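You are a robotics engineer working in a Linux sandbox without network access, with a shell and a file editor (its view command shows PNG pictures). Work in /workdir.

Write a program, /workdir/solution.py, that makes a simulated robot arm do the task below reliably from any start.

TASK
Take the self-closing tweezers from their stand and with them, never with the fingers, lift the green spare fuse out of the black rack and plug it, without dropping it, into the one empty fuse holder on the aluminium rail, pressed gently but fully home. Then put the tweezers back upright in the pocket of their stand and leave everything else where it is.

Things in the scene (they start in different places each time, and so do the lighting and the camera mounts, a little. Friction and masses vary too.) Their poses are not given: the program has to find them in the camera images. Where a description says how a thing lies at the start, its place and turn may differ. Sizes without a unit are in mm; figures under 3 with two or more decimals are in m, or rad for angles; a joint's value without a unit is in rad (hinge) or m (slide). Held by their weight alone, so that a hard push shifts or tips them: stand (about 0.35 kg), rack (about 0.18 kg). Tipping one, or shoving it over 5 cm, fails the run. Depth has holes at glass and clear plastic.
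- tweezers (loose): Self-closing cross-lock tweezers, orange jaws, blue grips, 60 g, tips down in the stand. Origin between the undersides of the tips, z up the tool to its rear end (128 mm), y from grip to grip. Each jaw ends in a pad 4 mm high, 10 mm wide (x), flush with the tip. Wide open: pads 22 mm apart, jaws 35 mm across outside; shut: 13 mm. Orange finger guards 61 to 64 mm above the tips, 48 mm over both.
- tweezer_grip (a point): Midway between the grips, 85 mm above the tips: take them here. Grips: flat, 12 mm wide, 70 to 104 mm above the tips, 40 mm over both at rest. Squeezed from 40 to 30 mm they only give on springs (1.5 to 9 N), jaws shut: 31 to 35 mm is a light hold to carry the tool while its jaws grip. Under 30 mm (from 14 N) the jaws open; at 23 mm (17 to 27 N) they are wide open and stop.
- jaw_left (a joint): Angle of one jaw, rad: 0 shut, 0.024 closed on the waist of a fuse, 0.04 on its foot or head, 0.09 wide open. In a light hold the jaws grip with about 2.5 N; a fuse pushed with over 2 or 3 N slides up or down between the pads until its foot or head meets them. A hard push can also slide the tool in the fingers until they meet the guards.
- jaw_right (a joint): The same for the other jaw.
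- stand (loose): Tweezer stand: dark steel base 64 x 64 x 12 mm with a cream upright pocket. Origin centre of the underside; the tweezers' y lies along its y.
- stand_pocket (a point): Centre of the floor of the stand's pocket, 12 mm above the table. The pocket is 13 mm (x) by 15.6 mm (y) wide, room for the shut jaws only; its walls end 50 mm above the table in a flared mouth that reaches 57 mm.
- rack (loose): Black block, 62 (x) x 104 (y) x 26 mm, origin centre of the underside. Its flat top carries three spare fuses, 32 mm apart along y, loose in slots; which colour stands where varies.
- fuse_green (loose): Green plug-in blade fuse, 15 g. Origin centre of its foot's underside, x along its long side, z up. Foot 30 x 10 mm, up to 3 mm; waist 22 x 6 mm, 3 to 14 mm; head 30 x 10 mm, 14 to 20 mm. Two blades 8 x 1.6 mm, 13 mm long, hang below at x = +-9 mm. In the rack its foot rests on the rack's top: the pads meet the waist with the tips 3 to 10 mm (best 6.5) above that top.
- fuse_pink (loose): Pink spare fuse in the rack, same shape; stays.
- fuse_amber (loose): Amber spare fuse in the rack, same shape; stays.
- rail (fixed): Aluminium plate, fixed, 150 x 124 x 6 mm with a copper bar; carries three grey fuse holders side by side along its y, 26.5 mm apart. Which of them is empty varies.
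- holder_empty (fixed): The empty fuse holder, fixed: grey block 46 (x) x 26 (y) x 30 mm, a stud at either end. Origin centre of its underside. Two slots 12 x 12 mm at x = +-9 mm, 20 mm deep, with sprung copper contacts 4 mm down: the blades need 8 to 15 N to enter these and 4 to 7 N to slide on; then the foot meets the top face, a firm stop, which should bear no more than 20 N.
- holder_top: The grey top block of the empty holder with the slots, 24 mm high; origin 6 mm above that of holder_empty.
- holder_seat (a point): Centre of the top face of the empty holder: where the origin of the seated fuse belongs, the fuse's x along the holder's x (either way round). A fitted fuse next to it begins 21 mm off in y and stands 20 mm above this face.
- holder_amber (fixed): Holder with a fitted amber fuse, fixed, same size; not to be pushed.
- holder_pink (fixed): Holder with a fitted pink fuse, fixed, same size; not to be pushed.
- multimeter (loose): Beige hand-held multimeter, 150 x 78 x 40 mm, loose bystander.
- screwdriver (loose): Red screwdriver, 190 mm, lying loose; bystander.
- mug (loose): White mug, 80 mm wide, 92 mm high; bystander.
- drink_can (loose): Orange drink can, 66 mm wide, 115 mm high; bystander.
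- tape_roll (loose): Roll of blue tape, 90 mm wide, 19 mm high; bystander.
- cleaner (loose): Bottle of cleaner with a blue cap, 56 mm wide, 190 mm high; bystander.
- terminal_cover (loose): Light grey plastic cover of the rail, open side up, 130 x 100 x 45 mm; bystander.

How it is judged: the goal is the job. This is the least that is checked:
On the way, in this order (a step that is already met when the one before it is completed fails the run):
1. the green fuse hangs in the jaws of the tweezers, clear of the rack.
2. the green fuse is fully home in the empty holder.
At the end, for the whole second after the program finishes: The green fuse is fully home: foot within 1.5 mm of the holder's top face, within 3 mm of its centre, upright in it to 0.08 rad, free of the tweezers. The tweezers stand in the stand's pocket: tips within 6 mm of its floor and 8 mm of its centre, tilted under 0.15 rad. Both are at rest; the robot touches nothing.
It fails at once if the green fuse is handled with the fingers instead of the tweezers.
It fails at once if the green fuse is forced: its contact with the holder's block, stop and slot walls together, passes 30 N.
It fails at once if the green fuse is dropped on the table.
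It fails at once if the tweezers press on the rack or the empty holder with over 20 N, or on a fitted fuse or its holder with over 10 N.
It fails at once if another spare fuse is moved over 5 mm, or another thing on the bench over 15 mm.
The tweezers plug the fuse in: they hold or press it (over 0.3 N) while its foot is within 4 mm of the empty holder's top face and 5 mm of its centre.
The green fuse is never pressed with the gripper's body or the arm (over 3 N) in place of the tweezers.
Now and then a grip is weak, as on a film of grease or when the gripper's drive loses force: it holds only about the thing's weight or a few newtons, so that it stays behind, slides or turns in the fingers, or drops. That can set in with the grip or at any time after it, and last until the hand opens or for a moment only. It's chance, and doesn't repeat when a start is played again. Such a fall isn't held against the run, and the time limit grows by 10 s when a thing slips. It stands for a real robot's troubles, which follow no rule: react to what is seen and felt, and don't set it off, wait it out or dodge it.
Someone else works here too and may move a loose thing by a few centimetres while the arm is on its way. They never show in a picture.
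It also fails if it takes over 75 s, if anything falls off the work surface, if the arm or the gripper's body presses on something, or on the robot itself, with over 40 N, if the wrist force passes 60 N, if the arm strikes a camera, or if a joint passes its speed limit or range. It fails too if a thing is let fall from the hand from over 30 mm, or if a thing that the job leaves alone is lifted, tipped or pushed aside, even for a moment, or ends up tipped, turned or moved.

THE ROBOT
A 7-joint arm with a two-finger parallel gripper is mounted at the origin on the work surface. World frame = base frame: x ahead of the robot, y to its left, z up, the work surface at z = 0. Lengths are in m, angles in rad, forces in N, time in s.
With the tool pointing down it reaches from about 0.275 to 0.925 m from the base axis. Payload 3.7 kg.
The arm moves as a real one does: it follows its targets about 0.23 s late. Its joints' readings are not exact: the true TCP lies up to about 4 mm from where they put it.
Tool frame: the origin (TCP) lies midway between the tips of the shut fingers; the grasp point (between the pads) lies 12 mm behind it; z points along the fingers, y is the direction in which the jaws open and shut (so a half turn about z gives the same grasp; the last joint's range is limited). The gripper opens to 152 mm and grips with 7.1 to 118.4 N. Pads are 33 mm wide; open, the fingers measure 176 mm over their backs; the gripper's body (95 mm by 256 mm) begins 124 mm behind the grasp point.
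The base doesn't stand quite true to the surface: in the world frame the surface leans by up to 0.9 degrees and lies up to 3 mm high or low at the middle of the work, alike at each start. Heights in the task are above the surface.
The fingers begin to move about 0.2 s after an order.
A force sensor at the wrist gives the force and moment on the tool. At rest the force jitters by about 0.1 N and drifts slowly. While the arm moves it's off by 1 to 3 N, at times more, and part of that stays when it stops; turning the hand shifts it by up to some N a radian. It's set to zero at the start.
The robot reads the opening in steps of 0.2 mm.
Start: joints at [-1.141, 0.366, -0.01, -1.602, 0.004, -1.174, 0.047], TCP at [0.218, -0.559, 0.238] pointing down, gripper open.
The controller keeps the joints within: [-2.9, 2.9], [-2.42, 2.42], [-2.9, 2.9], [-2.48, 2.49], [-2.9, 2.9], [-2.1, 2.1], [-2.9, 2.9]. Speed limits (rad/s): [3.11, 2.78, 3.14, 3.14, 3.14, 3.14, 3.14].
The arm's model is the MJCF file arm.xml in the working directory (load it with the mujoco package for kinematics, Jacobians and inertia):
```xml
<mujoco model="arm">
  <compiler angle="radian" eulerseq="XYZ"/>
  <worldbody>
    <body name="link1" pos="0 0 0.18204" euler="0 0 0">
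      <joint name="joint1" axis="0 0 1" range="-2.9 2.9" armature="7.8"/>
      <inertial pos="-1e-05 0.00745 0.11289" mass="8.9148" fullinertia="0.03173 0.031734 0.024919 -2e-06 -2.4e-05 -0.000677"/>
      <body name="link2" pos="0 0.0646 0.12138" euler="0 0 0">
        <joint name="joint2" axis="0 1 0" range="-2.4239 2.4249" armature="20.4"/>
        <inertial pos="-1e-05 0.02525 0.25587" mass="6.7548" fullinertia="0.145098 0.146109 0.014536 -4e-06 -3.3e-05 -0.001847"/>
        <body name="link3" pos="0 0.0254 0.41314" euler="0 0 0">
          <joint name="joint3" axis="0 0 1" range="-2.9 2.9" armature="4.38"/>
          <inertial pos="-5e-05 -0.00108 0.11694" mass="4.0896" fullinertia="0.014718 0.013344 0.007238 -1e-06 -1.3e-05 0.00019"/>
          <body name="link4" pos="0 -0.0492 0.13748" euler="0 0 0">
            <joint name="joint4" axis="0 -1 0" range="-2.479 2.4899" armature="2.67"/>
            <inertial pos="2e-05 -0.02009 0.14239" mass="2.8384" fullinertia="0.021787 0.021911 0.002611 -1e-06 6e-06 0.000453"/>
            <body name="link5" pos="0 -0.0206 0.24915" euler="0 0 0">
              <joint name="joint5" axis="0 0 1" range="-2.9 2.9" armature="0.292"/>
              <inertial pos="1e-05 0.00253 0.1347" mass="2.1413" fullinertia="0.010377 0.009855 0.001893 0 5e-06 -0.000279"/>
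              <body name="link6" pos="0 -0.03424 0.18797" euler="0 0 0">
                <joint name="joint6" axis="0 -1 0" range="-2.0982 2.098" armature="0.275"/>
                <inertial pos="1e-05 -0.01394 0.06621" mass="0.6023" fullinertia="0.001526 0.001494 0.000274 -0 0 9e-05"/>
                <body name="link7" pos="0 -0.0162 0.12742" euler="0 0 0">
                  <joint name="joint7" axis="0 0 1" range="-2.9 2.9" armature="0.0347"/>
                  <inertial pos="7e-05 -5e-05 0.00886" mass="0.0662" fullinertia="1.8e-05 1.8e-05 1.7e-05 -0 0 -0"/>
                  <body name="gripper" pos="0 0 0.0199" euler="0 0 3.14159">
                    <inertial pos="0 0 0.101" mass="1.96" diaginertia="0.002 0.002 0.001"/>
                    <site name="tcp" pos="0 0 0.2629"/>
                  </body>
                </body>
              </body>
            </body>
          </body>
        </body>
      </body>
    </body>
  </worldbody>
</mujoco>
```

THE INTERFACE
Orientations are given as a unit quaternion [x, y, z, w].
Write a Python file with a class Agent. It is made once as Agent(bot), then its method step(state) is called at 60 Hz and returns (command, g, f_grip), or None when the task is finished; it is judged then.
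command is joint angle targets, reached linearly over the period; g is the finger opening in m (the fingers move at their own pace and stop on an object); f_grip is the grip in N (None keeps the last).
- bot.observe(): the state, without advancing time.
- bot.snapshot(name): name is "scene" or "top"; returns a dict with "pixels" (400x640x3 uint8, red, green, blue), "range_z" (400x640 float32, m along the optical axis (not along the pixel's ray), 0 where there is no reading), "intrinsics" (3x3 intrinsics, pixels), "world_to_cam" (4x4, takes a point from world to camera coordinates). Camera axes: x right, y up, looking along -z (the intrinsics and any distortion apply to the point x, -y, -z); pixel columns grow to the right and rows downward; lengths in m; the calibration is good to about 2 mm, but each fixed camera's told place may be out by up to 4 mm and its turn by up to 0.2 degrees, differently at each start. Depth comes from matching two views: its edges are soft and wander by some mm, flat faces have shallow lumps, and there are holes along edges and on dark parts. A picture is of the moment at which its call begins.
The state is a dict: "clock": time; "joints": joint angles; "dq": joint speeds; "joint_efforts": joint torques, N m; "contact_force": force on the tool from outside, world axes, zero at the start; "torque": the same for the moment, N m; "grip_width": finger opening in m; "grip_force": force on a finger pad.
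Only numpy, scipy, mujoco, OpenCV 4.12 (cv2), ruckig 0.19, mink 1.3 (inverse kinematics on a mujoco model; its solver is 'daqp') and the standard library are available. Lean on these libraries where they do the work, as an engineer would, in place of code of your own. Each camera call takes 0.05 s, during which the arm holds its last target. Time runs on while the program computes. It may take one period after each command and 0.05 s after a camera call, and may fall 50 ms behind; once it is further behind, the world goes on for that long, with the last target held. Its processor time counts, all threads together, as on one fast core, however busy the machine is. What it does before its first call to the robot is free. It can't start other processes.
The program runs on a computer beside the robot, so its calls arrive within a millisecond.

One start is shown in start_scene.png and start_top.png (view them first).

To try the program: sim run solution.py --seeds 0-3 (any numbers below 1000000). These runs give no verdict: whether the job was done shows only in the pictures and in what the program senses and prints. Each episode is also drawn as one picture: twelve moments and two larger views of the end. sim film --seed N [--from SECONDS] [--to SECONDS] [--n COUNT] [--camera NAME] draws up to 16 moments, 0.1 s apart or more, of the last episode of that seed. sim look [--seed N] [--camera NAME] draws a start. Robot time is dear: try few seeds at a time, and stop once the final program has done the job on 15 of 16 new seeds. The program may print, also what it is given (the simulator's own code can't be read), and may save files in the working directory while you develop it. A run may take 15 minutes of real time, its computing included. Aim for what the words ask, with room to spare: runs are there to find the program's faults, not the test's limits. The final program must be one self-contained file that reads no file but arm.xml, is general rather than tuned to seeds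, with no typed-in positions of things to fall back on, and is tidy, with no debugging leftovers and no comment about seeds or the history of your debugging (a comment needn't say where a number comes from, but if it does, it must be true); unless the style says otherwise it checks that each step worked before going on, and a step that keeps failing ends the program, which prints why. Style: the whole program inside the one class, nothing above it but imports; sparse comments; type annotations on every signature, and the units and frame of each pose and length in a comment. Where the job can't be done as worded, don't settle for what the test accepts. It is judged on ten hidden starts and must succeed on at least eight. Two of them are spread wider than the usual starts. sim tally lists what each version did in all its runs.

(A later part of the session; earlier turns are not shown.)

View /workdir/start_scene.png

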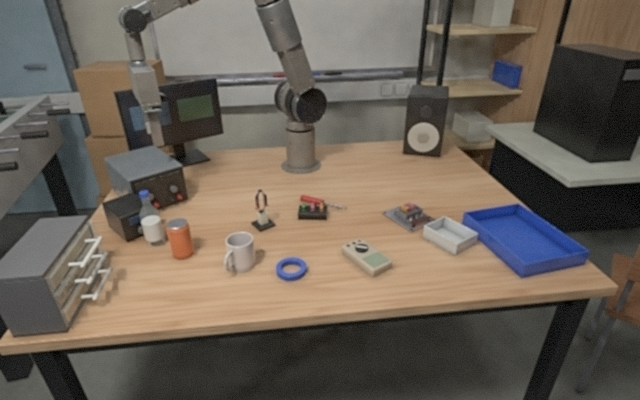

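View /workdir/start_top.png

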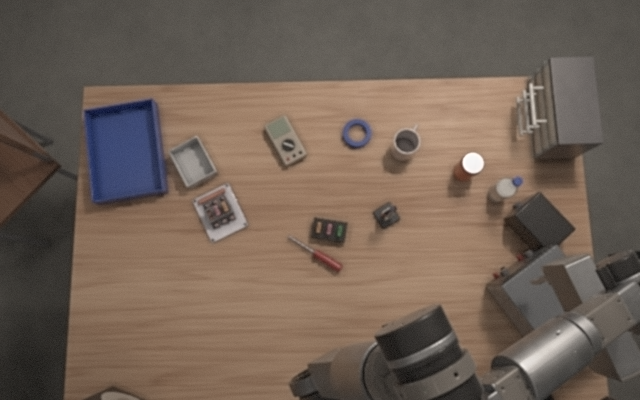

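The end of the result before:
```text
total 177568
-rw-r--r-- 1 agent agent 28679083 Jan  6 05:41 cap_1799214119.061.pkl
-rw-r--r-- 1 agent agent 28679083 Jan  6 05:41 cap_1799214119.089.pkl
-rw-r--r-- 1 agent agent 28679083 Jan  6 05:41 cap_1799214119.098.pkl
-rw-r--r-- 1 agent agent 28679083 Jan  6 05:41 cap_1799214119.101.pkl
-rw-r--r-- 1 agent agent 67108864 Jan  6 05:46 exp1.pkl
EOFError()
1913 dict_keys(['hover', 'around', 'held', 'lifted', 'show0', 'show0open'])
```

```bash
cd /workdir; rm data/exp1.pkl; cat > dev/plot.py <<'E'
import numpy as np, cv2
def plot(t,panels,path,W=1800,H=200,marks=()):
    im=np.full((H*len(panels),W,3),255,np.uint8);cols=[(0,0,220),(0,150,0),(220,0,0),(0,0,0),(200,0,200),(0,160,200)]
    X=lambda a:60+(a-t[0])/(t[-1]-t[0])*(W-70)
    for k,(name,Y) in enumerate(panels):
        Y=np.asarray(Y).reshape(len(t),-1);lo,hi=Y.min(),Y.max()+1e-9
        f=lambda y:k*H+H-12-(y-lo)/(hi-lo)*(H-24)
        for y in np.linspace(lo,hi,5):
            cv2.line(im,(60,int(f(y))),(W,int(f(y))),(220,220,220));cv2.putText(im,f'{y:.4g}',(0,int(f(y))+4),0,.4,(0,0,0))
        for s in range(int(t[0])+1,int(t[-1])+1):
            cv2.line(im,(int(X(s)),k*H),(int(X(s)),k*H+H),(230,230,230));cv2.putText(im,str(s),(int(X(s)),k*H+H-1),0,.35,(0,0,0))
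        for j in range(Y.shape[1]):cv2.polylines(im,[np.c_[X(t),f(Y[:,j])].astype(np.int32)],False,cols[j],1,cv2.LINE_AA)
        cv2.putText(im,name,(70,k*H+14),0,.5,(0,0,0))
    cv2.imwrite(path,im)
E
cat > dev/v4.py <<'E'
import numpy as np,pickle,cv2,sys
sys.path.insert(0,'dev');from plot import plot
log,pics=pickle.load(open('data/exp1b.pkl','rb'))
L=np.array([l[1] for l in log])
plot(L[:,0],[('z',np.clip(L[:,[3,6]],0,.13)),('err',np.clip(L[:,4:7]-L[:,1:4],-.003,.003)*1e3),('F',np.clip(L[:,7:10],-5,30)),('F',np.clip(L[:,7:10],-4,4)),('T',L[:,10:13]),('w',np.clip(L[:,13:15],0,.05)),('gf',L[:,15])],'pics/a.png',H=170)
def im(n,u,v,w,h,k):
    a=np.mean([s['pixels'] for s in pics[n]['scene']],0).astype(np.float32);a=a+1.*(a-cv2.GaussianBlur(a,(0,0),1.0))
    a=(255*(np.clip(a,0,255)/255)**.7).astype(np.uint8)
    return cv2.resize(a[v:v+h,u:u+w],None,fx=k,fy=k,interpolation=cv2.INTER_LANCZOS4)
cv2.imwrite('pics/b.png',np.hstack([im(n,230,110,60,120,7) for n in('hover','around','held','lifted')])[...,::-1])
cv2.imwrite('pics/c.png',np.hstack([im(n,230,80,130,170,6) for n in('show0','show0open')])[...,::-1])
for r in L[(L[:,0]>7.5)&(L[:,0]<12.5)][::5]:print(np.round(r[[0,3,6,7,8,9,10,11,14,15]],4).tolist())
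E
python dev/v4.py
```

View /workdir/pics/a.png

View /workdir/pics/b.png

View /workdir/pics/c.png

```text
[7.5167, 0.088, 0.0879, -1.1361, -0.0981, -0.6234, 0.0032, 0.0309, 0.0361, 4.9854]
[7.6, 0.088, 0.0879, -1.1597, -0.0732, -0.537, -0.0089, 0.0246, 0.0361, 4.9866]
[7.6833, 0.088, 0.0879, -1.1919, -0.0739, -0.5649, 0.0069, 0.0132, 0.0361, 4.9867]
[7.7667, 0.088, 0.0879, -1.0416, -0.0704, -0.6116, 0.0055, 0.0309, 0.0361, 4.9868]
[7.85, 0.088, 0.0879, -1.1398, -0.0709, -0.6908, -0.0102, 0.026, 0.0361, 4.9869]
[8.2333, 0.088, 0.0879, -0.9536, 0.0218, -0.5424, 0.002, 0.0416, 0.0361, 4.9868]
[8.3167, 0.0874, 0.0879, -1.0183, 0.1246, -0.584, 0.0019, 0.0425, 0.0361, 4.9868]
[8.4, 0.0867, 0.0879, -1.0743, -0.1261, -0.6488, 0.0122, 0.038, 0.0361, 4.9868]
[8.4833, 0.086, 0.0879, -0.8162, -0.311, 0.3233, -0.0085, 0.0027, 0.0361, 4.9888]
[8.5667, 0.0854, 0.0874, -1.5599, -0.639, 5.2967, -0.2663, 0.2154, 0.0361, 4.8122]
[8.65, 0.0847, 0.0868, -2.0156, -3.0685, 7.7313, -0.6975, 0.3883, 0.0361, 4.393]
[8.7333, 0.084, 0.086, -1.9151, -1.7156, 8.2306, -0.5866, 0.3682, 0.0361, 4.367]
[8.8167, 0.0834, 0.0853, -2.3946, -1.6623, 7.9226, -0.6125, 0.405, 0.0361, 4.3631]
[8.9, 0.0827, 0.0847, -2.4509, -2.0606, 8.2463, -0.6242, 0.4134, 0.0361, 4.3619]
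[8.9833, 0.082, 0.084, -2.6434, -2.3019, 8.6014, -0.6417, 0.4262, 0.0361, 4.3126]
[9.0667, 0.0814, 0.0833, -2.8869, -2.5257, 8.244, -0.6588, 0.4415, 0.0361, 4.3112]
[9.15, 0.0807, 0.0826, -2.4565, -2.1691, 8.3401, -0.6392, 0.4544, 0.0361, 4.3102]
[9.2333, 0.08, 0.082, -2.7289, -2.126, 8.3522, -0.6557, 0.4562, 0.0361, 4.3098]
[9.3167, 0.0794, 0.0813, -2.4772, -2.0726, 8.4849, -0.6543, 0.4281, 0.0361, 4.3094]
[9.4, 0.0787, 0.0806, -2.5341, -2.0809, 8.4905, -0.6544, 0.4503, 0.0361, 4.3092]
[9.4833, 0.078, 0.08, -2.3723, -2.2063, 8.3206, -0.6632, 0.4459, 0.0361, 4.309]
[9.5667, 0.0774, 0.0794, -3.0361, -3.2907, 12.9957, -0.9917, 0.6333, 0.0361, 6.6832]
[9.65, 0.0772, 0.0791, -3.7738, -4.3336, 19.6908, -1.3582, 0.9665, 0.0361, 10.1738]
[9.7333, 0.0772, 0.0788, -4.5745, -4.9079, 23.0461, -1.5718, 1.2144, 0.0361, 12.1938]
[9.8167, 0.0772, 0.0787, -4.9362, -5.1962, 27.1032, -1.6766, 1.3909, 0.0361, 14.0735]
[9.9, 0.0772, 0.0787, -5.373, -5.2305, 27.5669, -1.7088, 1.4446, 0.0361, 14.4636]
[9.9833, 0.0772, 0.0787, -5.3958, -5.4012, 28.1367, -1.7372, 1.5119, 0.0361, 14.7529]
[10.0667, 0.0772, 0.0787, -5.4792, -5.619, 28.5326, -1.7437, 1.522, 0.0361, 14.8413]
[10.15, 0.0772, 0.0787, -5.4479, -5.488, 28.4706, -1.7567, 1.532, 0.0361, 14.8641]
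[10.2333, 0.0772, 0.0787, -5.4874, -5.5106, 28.6043, -1.7537, 1.5404, 0.0361, 14.8836]
[10.3167, 0.0772, 0.0787, -5.5773, -5.6427, 28.5184, -1.7519, 1.5484, 0.0361, 14.9408]
[10.4, 0.0772, 0.0787, -5.5362, -5.4975, 28.592, -1.7657, 1.5454, 0.0361, 14.9518]
[10.4833, 0.0772, 0.0787, -5.3892, -5.5111, 28.6318, -1.7594, 1.5253, 0.0361, 14.9472]
[10.5667, 0.0772, 0.0787, -5.5911, -5.633, 28.5839, -1.7451, 1.5461, 0.0361, 14.9483]
[10.65, 0.0772, 0.0787, -5.4431, -5.4307, 28.6902, -1.7558, 1.526, 0.0361, 14.9492]
[10.7333, 0.0772, 0.0787, -5.5464, -5.5414, 28.3715, -1.7596, 1.5522, 0.0361, 14.9503]
[10.8167, 0.0772, 0.0787, -5.259, -5.5525, 27.1048, -1.6362, 1.3621, 0.0343, 16.2962]
[10.9, 0.0772, 0.0787, -4.4484, -4.7788, 25.8738, -1.601, 1.2327, 0.0328, 17.9362]
[10.9833, 0.0772, 0.0787, -5.0487, -5.8813, 26.077, -1.829, 1.3876, 0.0324, 18.3769]
[11.0667, 0.0772, 0.0787, -4.6646, -4.8325, 25.5495, -1.5625, 1.2071, 0.0324, 18.2981]
[11.15, 0.0772, 0.0787, -4.7544, -5.0048, 25.3653, -1.5763, 1.2183, 0.0324, 18.3024]
[11.2333, 0.0774, 0.0787, -4.6452, -4.8993, 25.4807, -1.5718, 1.2089, 0.0324, 18.2998]
[11.3167, 0.0796, 0.0787, -4.8713, -5.1119, 25.412, -1.585, 1.2185, 0.0324, 18.2975]
[11.4, 0.0853, 0.0787, -4.8515, -5.0982, 25.7078, -1.5645, 1.1959, 0.0324, 18.2969]
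[11.4833, 0.092, 0.0787, -4.7943, -4.9586, 25.4435, -1.5858, 1.2133, 0.0324, 18.2997]
[11.5667, 0.0987, 0.0788, 0.2301, -3.934, 12.1901, -1.3015, -0.4137, 0.0323, 14.594]
[11.65, 0.1053, 0.0806, 0.4038, -0.9797, -1.1026, -0.1892, -0.3008, 0.0323, 10.8826]
[11.7333, 0.112, 0.0863, -0.9614, -0.784, -1.555, -0.0146, 0.0418, 0.0323, 10.7562]
[11.8167, 0.1187, 0.0952, -1.9549, -0.6244, -0.5894, 0.0042, 0.022, 0.0323, 10.7359]
[11.9, 0.1253, 0.1043, -1.0496, -0.2897, -0.8171, 0.106, 0.2014, 0.0323, 10.1083]
[11.9833, 0.132, 0.1127, -1.398, -0.0253, -0.5378, 0.1147, 0.2227, 0.0323, 10.0925]
[12.0667, 0.1387, 0.1203, -0.7911, -0.3026, -0.9315, -0.0207, 0.0206, 0.0323, 10.2725]
[12.15, 0.1453, 0.1274, -0.213, -0.2886, -1.0179, -0.0032, 0.0122, 0.0323, 10.2788]
[12.2333, 0.152, 0.1342, -1.345, 0.1806, -0.293, -0.0108, 0.042, 0.0323, 10.2778]
[12.3167, 0.1577, 0.141, -0.9746, 0.3873, -0.9965, 0.0081, 0.0458, 0.0323, 10.2778]
[12.4, 0.1599, 0.1476, -2.1241, 0.3412, -1.3744, 0.0057, 0.0648, 0.0323, 10.2791]
[12.4833, 0.16, 0.1532, -1.1199, 0.5636, 0.3048, 0.0153, 0.0063, 0.0323, 10.2814]
```

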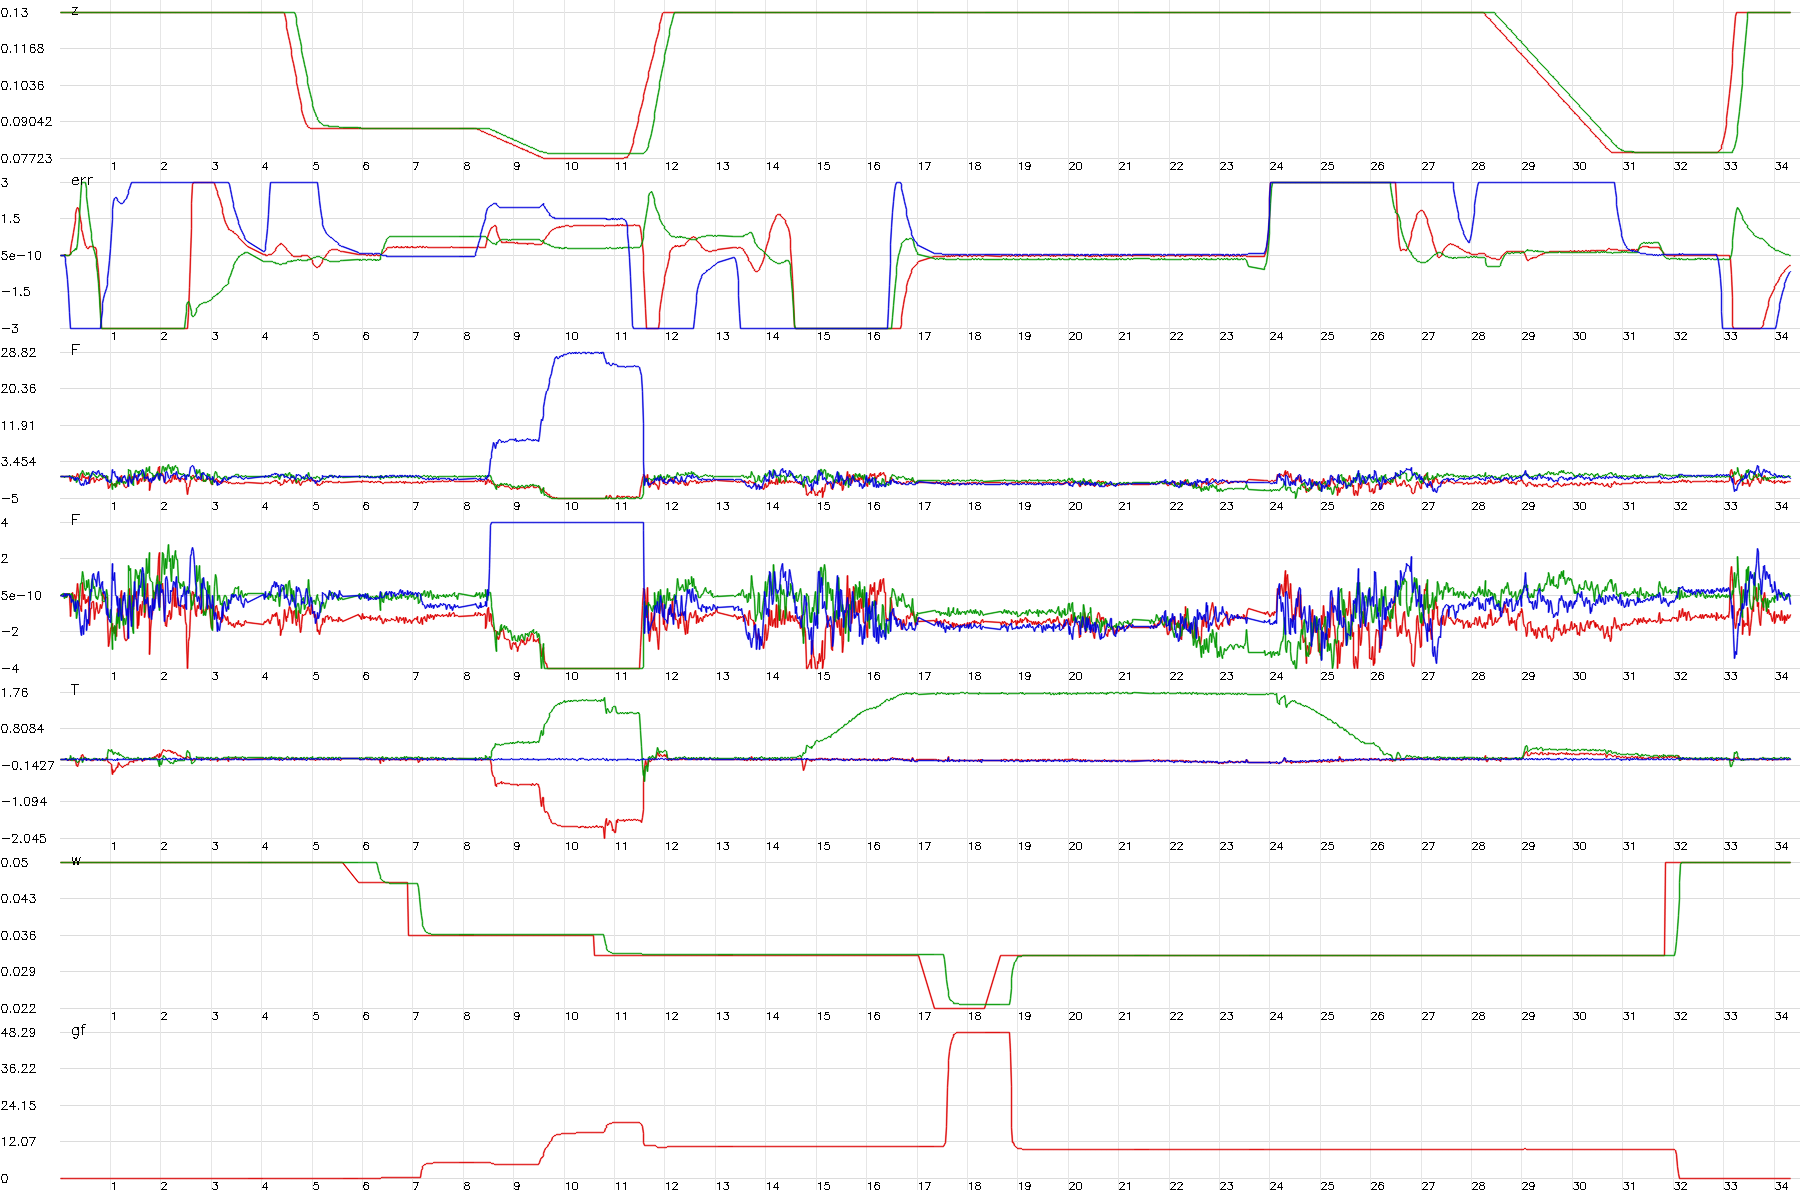

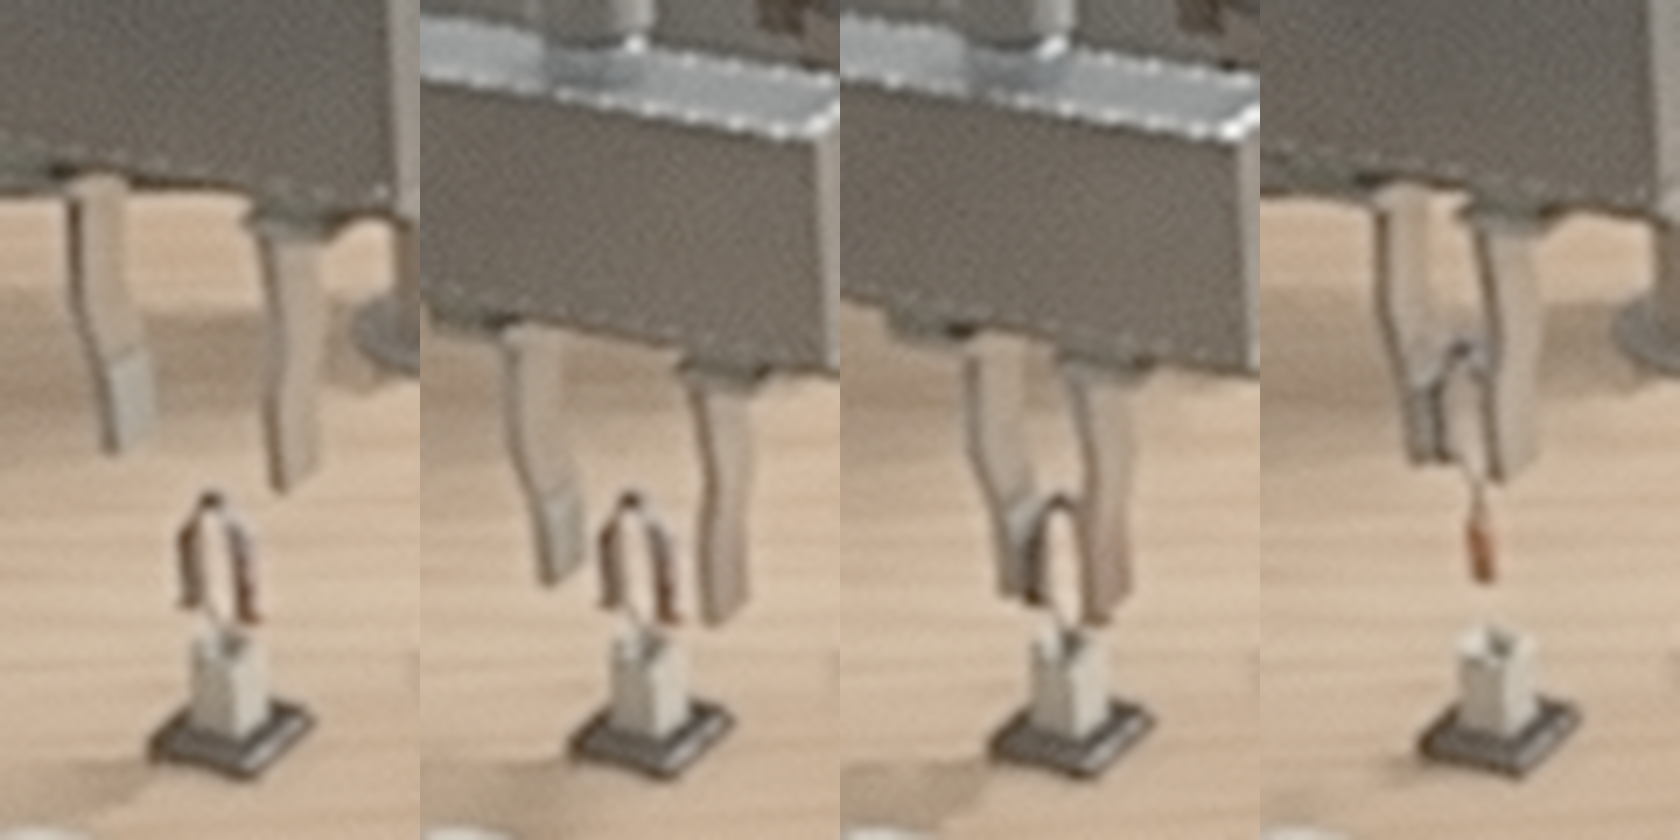

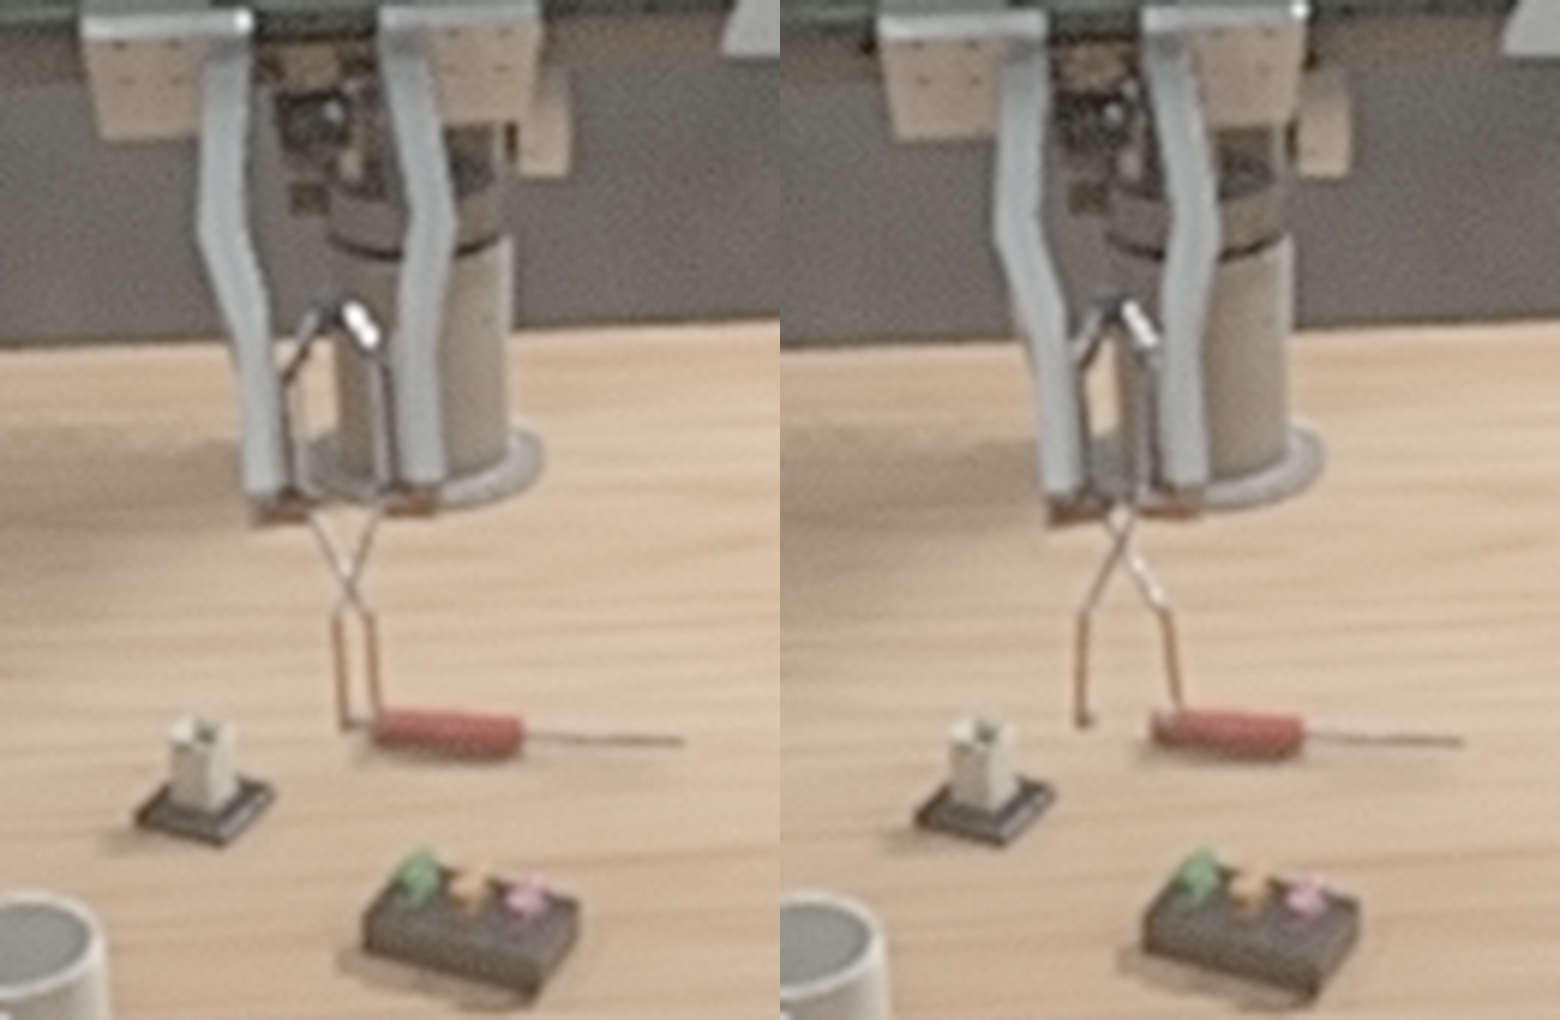

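```bash
cd /workdir; cat > dev/vis.py <<'E'
import numpy as np, cv2
from scipy.spatial.transform import Rotation
cv2.setNumThreads(1)
class Vis:
    BLUR=(0.85,1.5); GAMMA=1.0
    G=dict(pw=22.,pl=25.,ph=57.,tx=40.,tw=24.,th=14.,sx=31.,sw=7.,sh=24.,bx=56.,bw=12.,bl=96.,bz=16.,scx=67.,scy=54.,
           armw=6.,gw=14.,jz=33.,jt=1.6,fw=33.,ft=12.,fk=42.,fz=76.,fo=12.,fo2=6.)
    @staticmethod
    def _pose(x,y,z,yaw,pitch=0.):
        T=np.eye(4);T[:3,:3]=Rotation.from_euler('yz',[pitch,yaw]).as_matrix();T[:3,3]=x,y,z;return T
    @staticmethod
    def _box(name,x,y,z0,z1,sx,sy):
        T=np.eye(4);T[:3,3]=x/1e3,y/1e3,(z0+z1)/2e3
        return name,T,np.array([sx,sy,z1-z0])/2e3
    @staticmethod
    def _strip(name,y0,z0,y1,z1,w,t):
        a=np.arctan2(y0-y1,z1-z0);c,s=np.cos(a),np.sin(a)
        T=np.array([[1,0,0,0],[0,c,-s,(y0+y1)/2e3],[0,s,c,(z0+z1)/2e3],[0,0,0,1]])
        return name,T,np.array([w,t,np.hypot(y1-y0,z1-z0)])/2e3
    @staticmethod
    def _placed(parts,T): return [(n,T@P,h) for n,P,h in parts]
    def _fuse(s,n,y,z,blades=False):
        b=s._box
        p=[b(n,0,y,z,z+3,30,10),b(n+'w',0,y,z+3,z+14,22,6),b(n,0,y,z+14,z+20,30,10)]
        return p+[b('blade',x,y,z-13,z,8,1.6) for x in(-9,9) if blades]
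    def _rack(s):
        return [s._box('rack',0,0,0,26,62,104)]+[p for k in range(3) for p in s._fuse(f'fuse{k}',32*(k-1),26)]
    def _rail(s,empty):
        b=s._box;G=s.G
        p=[b('plate',0,0,0,6,150,124),b('block',0,0,6,36,46,79)]
        p+=[b('screw',i*G['scx'],j*G['scy'],6,8,6,6) for i in(-1,1) for j in(-1,1)]
        p+=[b('bar',G['bx'],0,G['bz']-3,G['bz'],G['bw'],G['bl'])]
        for k in range(3):
            y=26.5*(k-1)
            p+=[b('foot',0,y,6,G['th'],2*G['tx'],G['tw'])]+[b(f'stud{k}{i}',i*G['sx'],y,G['th'],G['sh'],G['sw'],G['sw']) for i in(-1,1)]
            p+=[b('slot',x,y,30,36.1,12,12) for x in(-9,9)] if k==empty else s._fuse(f'fuse{k}',y,36)
        return p
    def _stand(s):
        b=s._box;G=s.G
        return [b('base',0,0,0,12,64,64),b('pocket',0,0,12,G['ph'],G['pw'],G['pl']),b('hole',0,0,50,G['ph']+.1,13,15.6)]
    def _tweezers(s,width=40.,gap=0.):
        p=[s._box('rear',0,0,122,128,12,8)];G=s.G;t=G['jt']
        for i in(-1,1):
            w=width/2;j=gap/2+6.5-t/2;jj=gap/2*.75+6.5-t/2
            p+=[s._strip(f'jaw{i}',i*j,0,i*jj,G['jz'],10,t),s._box('pad',0,i*(gap/2+2.5),0,4,10,5),
                s._strip(f'arm{i}',i*jj,G['jz'],-i*(w-6),62,G['armw'],1.2),s._box('guard',0,i*(w-2),61,64,G['gw'],12),
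                s._strip(f'grip{i}',i*(w-1.2),64,i*(w-1.2),104,12,2.4),s._strip(f'bow{i}',i*(w-1.2),104,i*3,124,12,1.5)]
        return p
    def _fingers(s,width):
        p=[];G=s.G;t=G['ft']
        for i in(-1,1):
            y=width/2+t/2
            p+=[s._strip(f'tip{i}',i*y,0,i*y,G['fk'],G['fw'],t),s._strip(f'shin{i}',i*y,G['fk'],i*(y+G['fo']),G['fz'],G['fw'],t),
                s._strip(f'thigh{i}',i*(y+G['fo']),G['fz'],i*(y+G['fo2']),136,G['fw'],t)]
        return p
    def view(s,shots):
        z=np.stack([a['range_z'] for a in shots]);n=(z>0).sum(0)
        rgb=np.mean([a['pixels'] for a in shots],0,dtype=np.float32)
        T=np.linalg.inv(shots[0]['world_to_cam'])@np.diag([1,-1,-1,1])
        return dict(rgb=rgb,depth=z.sum(0)/np.maximum(n,1),K=shots[0]['intrinsics'],T=T)
    @staticmethod
    def _cloud(v):
        r,c=np.indices(v['depth'].shape);K=v['K']
        p=np.dstack([(c-K[0,2])/K[0,0],(r-K[1,2])/K[1,1],np.ones(r.shape)])*v['depth'][...,None]
        return p@v['T'][:3,:3].T+v['T'][:3,3]
    @staticmethod
    def _project(v,p):
        c=(p-v['T'][:3,3])@v['T'][:3,:3]@v['K'].T
        return c[...,:2]/c[...,2:]
    def _plane(s,v):
        p=s._cloud(v)[::2,::2].reshape(-1,3);p=p[(abs(p-[.58,0,0])<[.36,.6,.025]).all(1)]
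        A=np.c_[p[:,:2],np.ones(len(p))];ok=np.ones(len(p),bool)
        for lim in(.012,.008,.005,.005):
            c=np.linalg.lstsq(A[ok],p[ok,2],rcond=None)[0];ok=abs(p[:,2]-A@c)<lim
        return c
    def level(s,views):
        pl=[s._plane(v) for v in views]
        def up(c):
            n=np.array([-c[0],-c[1],1]);n/=np.linalg.norm(n)
            return Rotation.from_rotvec(np.cross(n,[0,0,1])).as_matrix()
        m=np.mean(pl,0);B=np.eye(4);B[:3,:3]=up(m);B[2,3]=-m[2]
        for v,c in zip(views,pl):
            t=v['T'][:3,3];T=B@v['T'];T[:3,:3]=up(c)@v['T'][:3,:3]
            T[2,3]=(t[2]-c@[t[0],t[1],1])/np.linalg.norm([c[0],c[1],1]);v['T']=T
        return B
    CORN=np.array([[i,j,k] for i in(-1,1) for j in(-1,1) for k in(-1,1)],float)
    def _corners(s,parts):
        return np.array([(s.CORN*h)@P[:3,:3].T+P[:3,3] for _,P,h in parts])
    def _render(s,v,parts,names,lo,rays):
        H,W=rays.shape[1:];zb=np.full((H,W),np.inf,np.float32);lab=np.zeros((H,W),np.int32)
        uv=(s._project(v,s._corners(parts))-lo+.5)*3
        a=np.clip(uv.min(1)-1,0,[W,H]).astype(int);b=np.clip(uv.max(1)+2,0,[W,H]).astype(int)
        for (n,P,h),(u0,v0),(u1,v1) in zip(parts,a,b):
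            w=np.s_[v0:v1,u0:u1];R=P[:3,:3]
            o=((v['T'][:3,3]-P[:3,3])@R).astype(np.float32)[:,None,None]
            inv=1/(np.tensordot(R.T.astype(np.float32),rays[:,v0:v1,u0:u1],1)+1e-12)
            mid=-o*inv;half=h.astype(np.float32)[:,None,None]*abs(inv)
            near=mid-half;t=near.max(0)
            hit=(t<(mid+half).min(0))&(t<zb[w])
            zb[w][hit]=t[hit];lab[w][hit]=(1+3*names.index(n)+(near[1]==t)+2*(near[2]==t)*(near[1]!=t))[hit]
        return lab,zb
    def _ycc(s,rgb):
        rgb=(255*(rgb/255)**s.GAMMA).astype(np.float32)
        return rgb@np.array([[.299,.587,.114],[.5,-.419,-.081],[-.169,-.331,.5]],np.float32).T
    def fit(s,v,build,x0,steps,back=None,blurs=(2,1,0,0,0),focus=None,margin=4,dbg=None):
        x=np.array(x0,float);parts=build(x);names=sorted({p[0] for p in parts});L=1+3*len(names)
        uv=s._project(v,s._corners([p for p in parts if focus is None or p[0].startswith(focus)])).reshape(-1,2)
        lo=np.clip(uv.min(0).astype(int)-margin,0,[632,392]);hi=np.clip(uv.max(0).astype(int)+margin+2,lo+8,[640,400])
        W,H=hi-lo;roi=np.s_[lo[1]:hi[1],lo[0]:hi[0]]
        r,c=np.indices((3*H,3*W));u=(c+(r%3+.5)/3)/3-.5+lo[0];w=(r+(2.5-c%3)/3)/3-.5+lo[1]
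        rays=np.tensordot(v['T'][:3,:3]@np.linalg.inv(v['K']),np.stack([u,w,np.ones_like(u)]),1).astype(np.float32)
        pix=(r//3*W+c//3)*L
        img=s._ycc(v['rgb'][roi]);ref=None if back is None else s._ycc(back['rgb'][roi])
        def hat(n):
            k=max(2,round(n/9)+1);return np.maximum(0,1-abs(np.linspace(0,k-1,n)[:,None]-np.arange(k)))
        grid=np.einsum('ia,jb->ijab',hat(H),hat(W)).reshape(H*W,-1).astype(np.float32)
        def gauss(a,sig):return (cv2.GaussianBlur(a,(0,0),sig,borderType=cv2.BORDER_REPLICATE) if sig else a).reshape(H*W,-1)
        def cover(x):
            lab,zb=s._render(v,build(x),names,lo,rays)
            return (np.bincount((pix+lab).ravel(),minlength=H*W*L).reshape(H,W,L)/9).astype(np.float32),zb
        wt=np.ones(H*W,np.float32)
        for extra in blurs:
            C,zb=cover(x);used=C.sum((0,1))>0;used[0]=True
            dC=[(cover(x+d)[0]-cover(x-d)[0])[...,used]/2 for d in np.diag(steps)];C=np.ascontiguousarray(C[...,used])
            near=cv2.dilate((C[...,0]<1).astype(np.uint8),np.ones((2*margin-1,)*2)).ravel()
            Hs=np.zeros((len(x),)*2);g=np.zeros(len(x));res=[];cols=[];pred=[]
            for ch in range(3):
                sig=np.hypot(s.BLUR[ch>0],extra)
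                if ch<2:Cb=gauss(C,sig)
                y=gauss(img[...,ch],extra)[:,0]
                base=np.full(H*W,np.median(y),np.float32) if ref is None else gauss(ref[...,ch],extra)[:,0]
                A=np.c_[Cb[:,1:],Cb[:,:1]*grid*(base[:,None]/100 if ref is not None and ch==0 else 1)];n=Cb.shape[1]-1
                mean=np.median(y);y0=y-Cb[:,0]*base-(1-Cb[:,0])*mean
                Aw=A*(wt*near)[:,None];N=(Aw.T@A).astype(float)+np.diag(np.r_[np.full(n,.01),np.full(grid.shape[1],.05)])
                k=np.linalg.solve(N,Aw.T@y0);e=y0-A@k;col=k[:n]+mean
                bg=base+(grid@k[n:])*(base/100 if ref is not None and ch==0 else 1)
                J=np.array([gauss((d[...,1:]@col).astype(np.float32),sig)[:,0]+gauss(np.ascontiguousarray(d[...,0]),sig)[:,0]*bg for d in dC]).reshape(len(x),H*W).T
                J=J-A@np.linalg.solve(N,Aw.T@J)
                Hs+=J.T@(J*(wt*near)[:,None]);g+=J.T@(e*wt*near);res.append(e);pred.append(y-e);cols.append(col)
            e2=np.sum(np.square(res),0);wt=(1/(1+e2/(4*np.median(e2[near>0])+25))).astype(np.float32)
            if len(x):x+=np.clip(np.linalg.solve(Hs+np.eye(len(x))*20,g),-4,4)*steps
        if dbg is not None:
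            M=np.linalg.inv(np.array([[.299,.587,.114],[.5,-.419,-.081],[-.169,-.331,.5]]))
            P=np.array(pred).T.reshape(H,W,3)@M.T;I=img@M.T
            dbg.append(np.clip(np.hstack([I,P,128+3*(I-P)*near.reshape(H,W,1)]),0,255).astype(np.uint8))
        return x,float(np.sum(np.log1p(e2/50)*near)/near.sum()),Hs
    def detect(s,v,parts,dark):
        p=s._cloud(v);ok=v['depth']>0;cell=.004;org=np.array([.2,-.6]);shape=(190,300)
        ij=np.floor((p[...,:2]-org)/cell).astype(int);ok&=((ij>=0)&(ij<shape)).all(-1)&(p[...,2]<.3)
        idx=np.ravel_multi_index(ij[ok].T,shape);lum=v['rgb'].max(-1)[ok]
        table=np.median(lum[abs(p[ok][:,2])<.005])
        acc=np.dstack([np.bincount(idx,w,shape[0]*shape[1]).reshape(shape) for w in(np.clip(p[ok][:,2],0,.07)*1e3,25*np.clip(1.6-2*lum/table,0,1),None)]).astype(np.float32)
        acc=cv2.GaussianBlur(acc,(0,0),.9);m=acc[...,:2]/(acc[...,2:]+1e-4)
        c=s._corners(parts);n=int(np.linalg.norm(c[...,:2],axis=-1).max()/cell)+4;best=(np.inf,)
        for yaw in np.radians(np.arange(-90,90,7.5)):
            t=np.zeros((2*n+1,2*n+1,2),np.float32);R=s._pose(0,0,0,yaw)[:2,:2]
            for k in np.argsort(c[...,2].max(1)):
                q=cv2.convexHull(np.round((c[k,:,:2]@R.T/cell+n)[:,::-1]*16).astype(np.int32))
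                cv2.fillConvexPoly(t,q,(min(c[k,:,2].max()*1e3,70),25*(parts[k][0] in dark)),cv2.LINE_8,4)
            mask=cv2.dilate((t[...,0]>0).astype(np.float32),np.ones((5,5)));t=cv2.GaussianBlur(t,(0,0),1.1)
            sc=sum(cv2.matchTemplate(np.ascontiguousarray(m[...,k]),np.ascontiguousarray(t[...,k]),cv2.TM_SQDIFF,mask=mask) for k in range(2 if dark else 1))/mask.sum()
            i=np.unravel_index(sc.argmin(),sc.shape)
            if sc[i]<best[0]:best=(sc[i],np.r_[org+(np.array(i)+n+.5)*cell,yaw],sc)
        sc=best[2].copy();i=np.unravel_index(sc.argmin(),sc.shape);cv2.circle(sc,(int(i[1]),int(i[0])),12,1e9,-1)
        return best[1],best[0]**.5,sc.min()**.5
def montage(ims,path,cols=2,k=5):
    H=max(i.shape[0] for i in ims);W=max(i.shape[1] for i in ims)
    ims=[cv2.copyMakeBorder(i,0,H-i.shape[0],0,W-i.shape[1]+2,0) for i in ims]
    ims+=[ims[0]*0]*(-len(ims)%cols)
    a=np.vstack([np.hstack(ims[i:i+cols]) for i in range(0,len(ims),cols)])
    cv2.imwrite(path,cv2.resize(a,None,fx=k,fy=k,interpolation=cv2.INTER_CUBIC)[...,::-1])
E
cat > dev/t1.py <<'E'
import sys,glob,pickle,time;sys.path.insert(0,'dev')
from vis import *
np.set_printoptions(precision=4,suppress=True,linewidth=200)
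s=Vis();dbg={k:[] for k in('stand','rack','rail')};out=[]
for f,em in zip(sorted(glob.glob('data/cap*')),(2,2,0,0)):
    d=pickle.load(open(f,'rb'));top,sc=s.view(d['top']),s.view(d['scene']);s.level([top,sc])
    for n,parts,dark in(('stand',s._stand()+s._placed(s._tweezers(),s._pose(0,0,.012,0)),('base',)),('rack',s._rack(),('rack',)),('rail',s._rail(em),())):
        t=time.time();x,a,b=s.detect(top,parts if n!='rail' else s._rail(1),dark);t1=time.time()
        B=lambda x:s._placed(parts,s._pose(x[0],x[1],0,x[2]))
        x1,e1,_=s.fit(top,B,x,[.001,.001,.02],dbg=dbg[n]);x2,e2,_=s.fit(sc,B,x1,[.0015,.001,.03],blurs=(3,2,1,0,0,0),dbg=dbg[n])
        print(n,x,round(a,1),round(b,1),x1,round(e1,2),x2-x1,round(e2,2),round(t1-t,2),round(time.time()-t1,2))
        out.append((n,em,top,sc,x1,x2))
pickle.dump(out,open('data/fits.pkl','wb'))
for n in dbg:montage(dbg[n],f'pics/{n}.png',k=4 if n=='rail' else 6)
E
OMP_NUM_THREADS=1 python dev/t1.py
```

View /workdir/pics/rail.png

View /workdir/pics/stand.png

```text
stand [ 0.486  -0.166  -0.6545] 13.6 16.5 [ 0.4802 -0.1623 -0.5694] 0.5 [ 0.0035  0.0004 -0.047 ] 0.54 0.28 0.12
rack [ 0.63   -0.014  -0.5236] 6.0 15.9 [ 0.6257 -0.014  -0.5073] 0.31 [ 0.0022 -0.0027 -0.0089] 0.41 0.27 0.09
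rail [0.422  0.334  0.2618] 4.1 8.5 [0.4209 0.3333 0.2283] 1.48 [ 0.0053 -0.0046 -0.0437] 0.67 0.11 0.22
stand [ 0.478  -0.106   0.5236] 10.3 17.8 [ 0.4767 -0.1038  0.5315] 0.33 [ 0.0076 -0.0054  0.0465] 0.82 0.26 0.12
rack [ 0.642  -0.018   0.1309] 5.3 14.1 [ 0.6406 -0.0164  0.0554] 0.33 [ 0.0002 -0.007  -0.0414] 0.73 0.26 0.08
rail [ 0.486   0.202  -0.3927] 3.8 7.9 [ 0.4879  0.2012 -0.3614] 0.79 [-0.0018 -0.0044 -0.0022] 0.81 0.12 0.26
stand [ 0.466 -0.17   0.   ] 9.6 16.6 [ 0.4631 -0.1648  0.0987] 0.35 [ 0.001  -0.0011  0.0457] 0.55 0.27 0.11
rack [0.542 0.042 0.   ] 6.5 13.9 [0.5438 0.0432 0.0107] 0.41 [ 0.0002  0.0006 -0.0297] 0.83 0.27 0.07
rail [0.422  0.206  0.2618] 3.9 7.5 [0.4198 0.2043 0.22  ] 0.93 [ 0.0017  0.001  -0.0089] 0.65 0.11 0.26
stand [ 0.47   -0.17   -0.3927] 13.0 16.0 [ 0.4648 -0.1662 -0.3838] 0.81 [-0.0056  0.004  -0.1743] 0.61 0.27 0.12
rack [ 0.466   0.082  -0.3927] 6.9 12.5 [ 0.4658  0.0825 -0.3514] 0.36 [-0.0058 -0.0021  0.0035] 0.65 0.27 0.09
rail [ 0.546   0.258  -0.3927] 3.4 7.6 [ 0.5459  0.2558 -0.3912] 1.06 [-0.0009  0.0007  0.0005] 0.55 0.12 0.33
```

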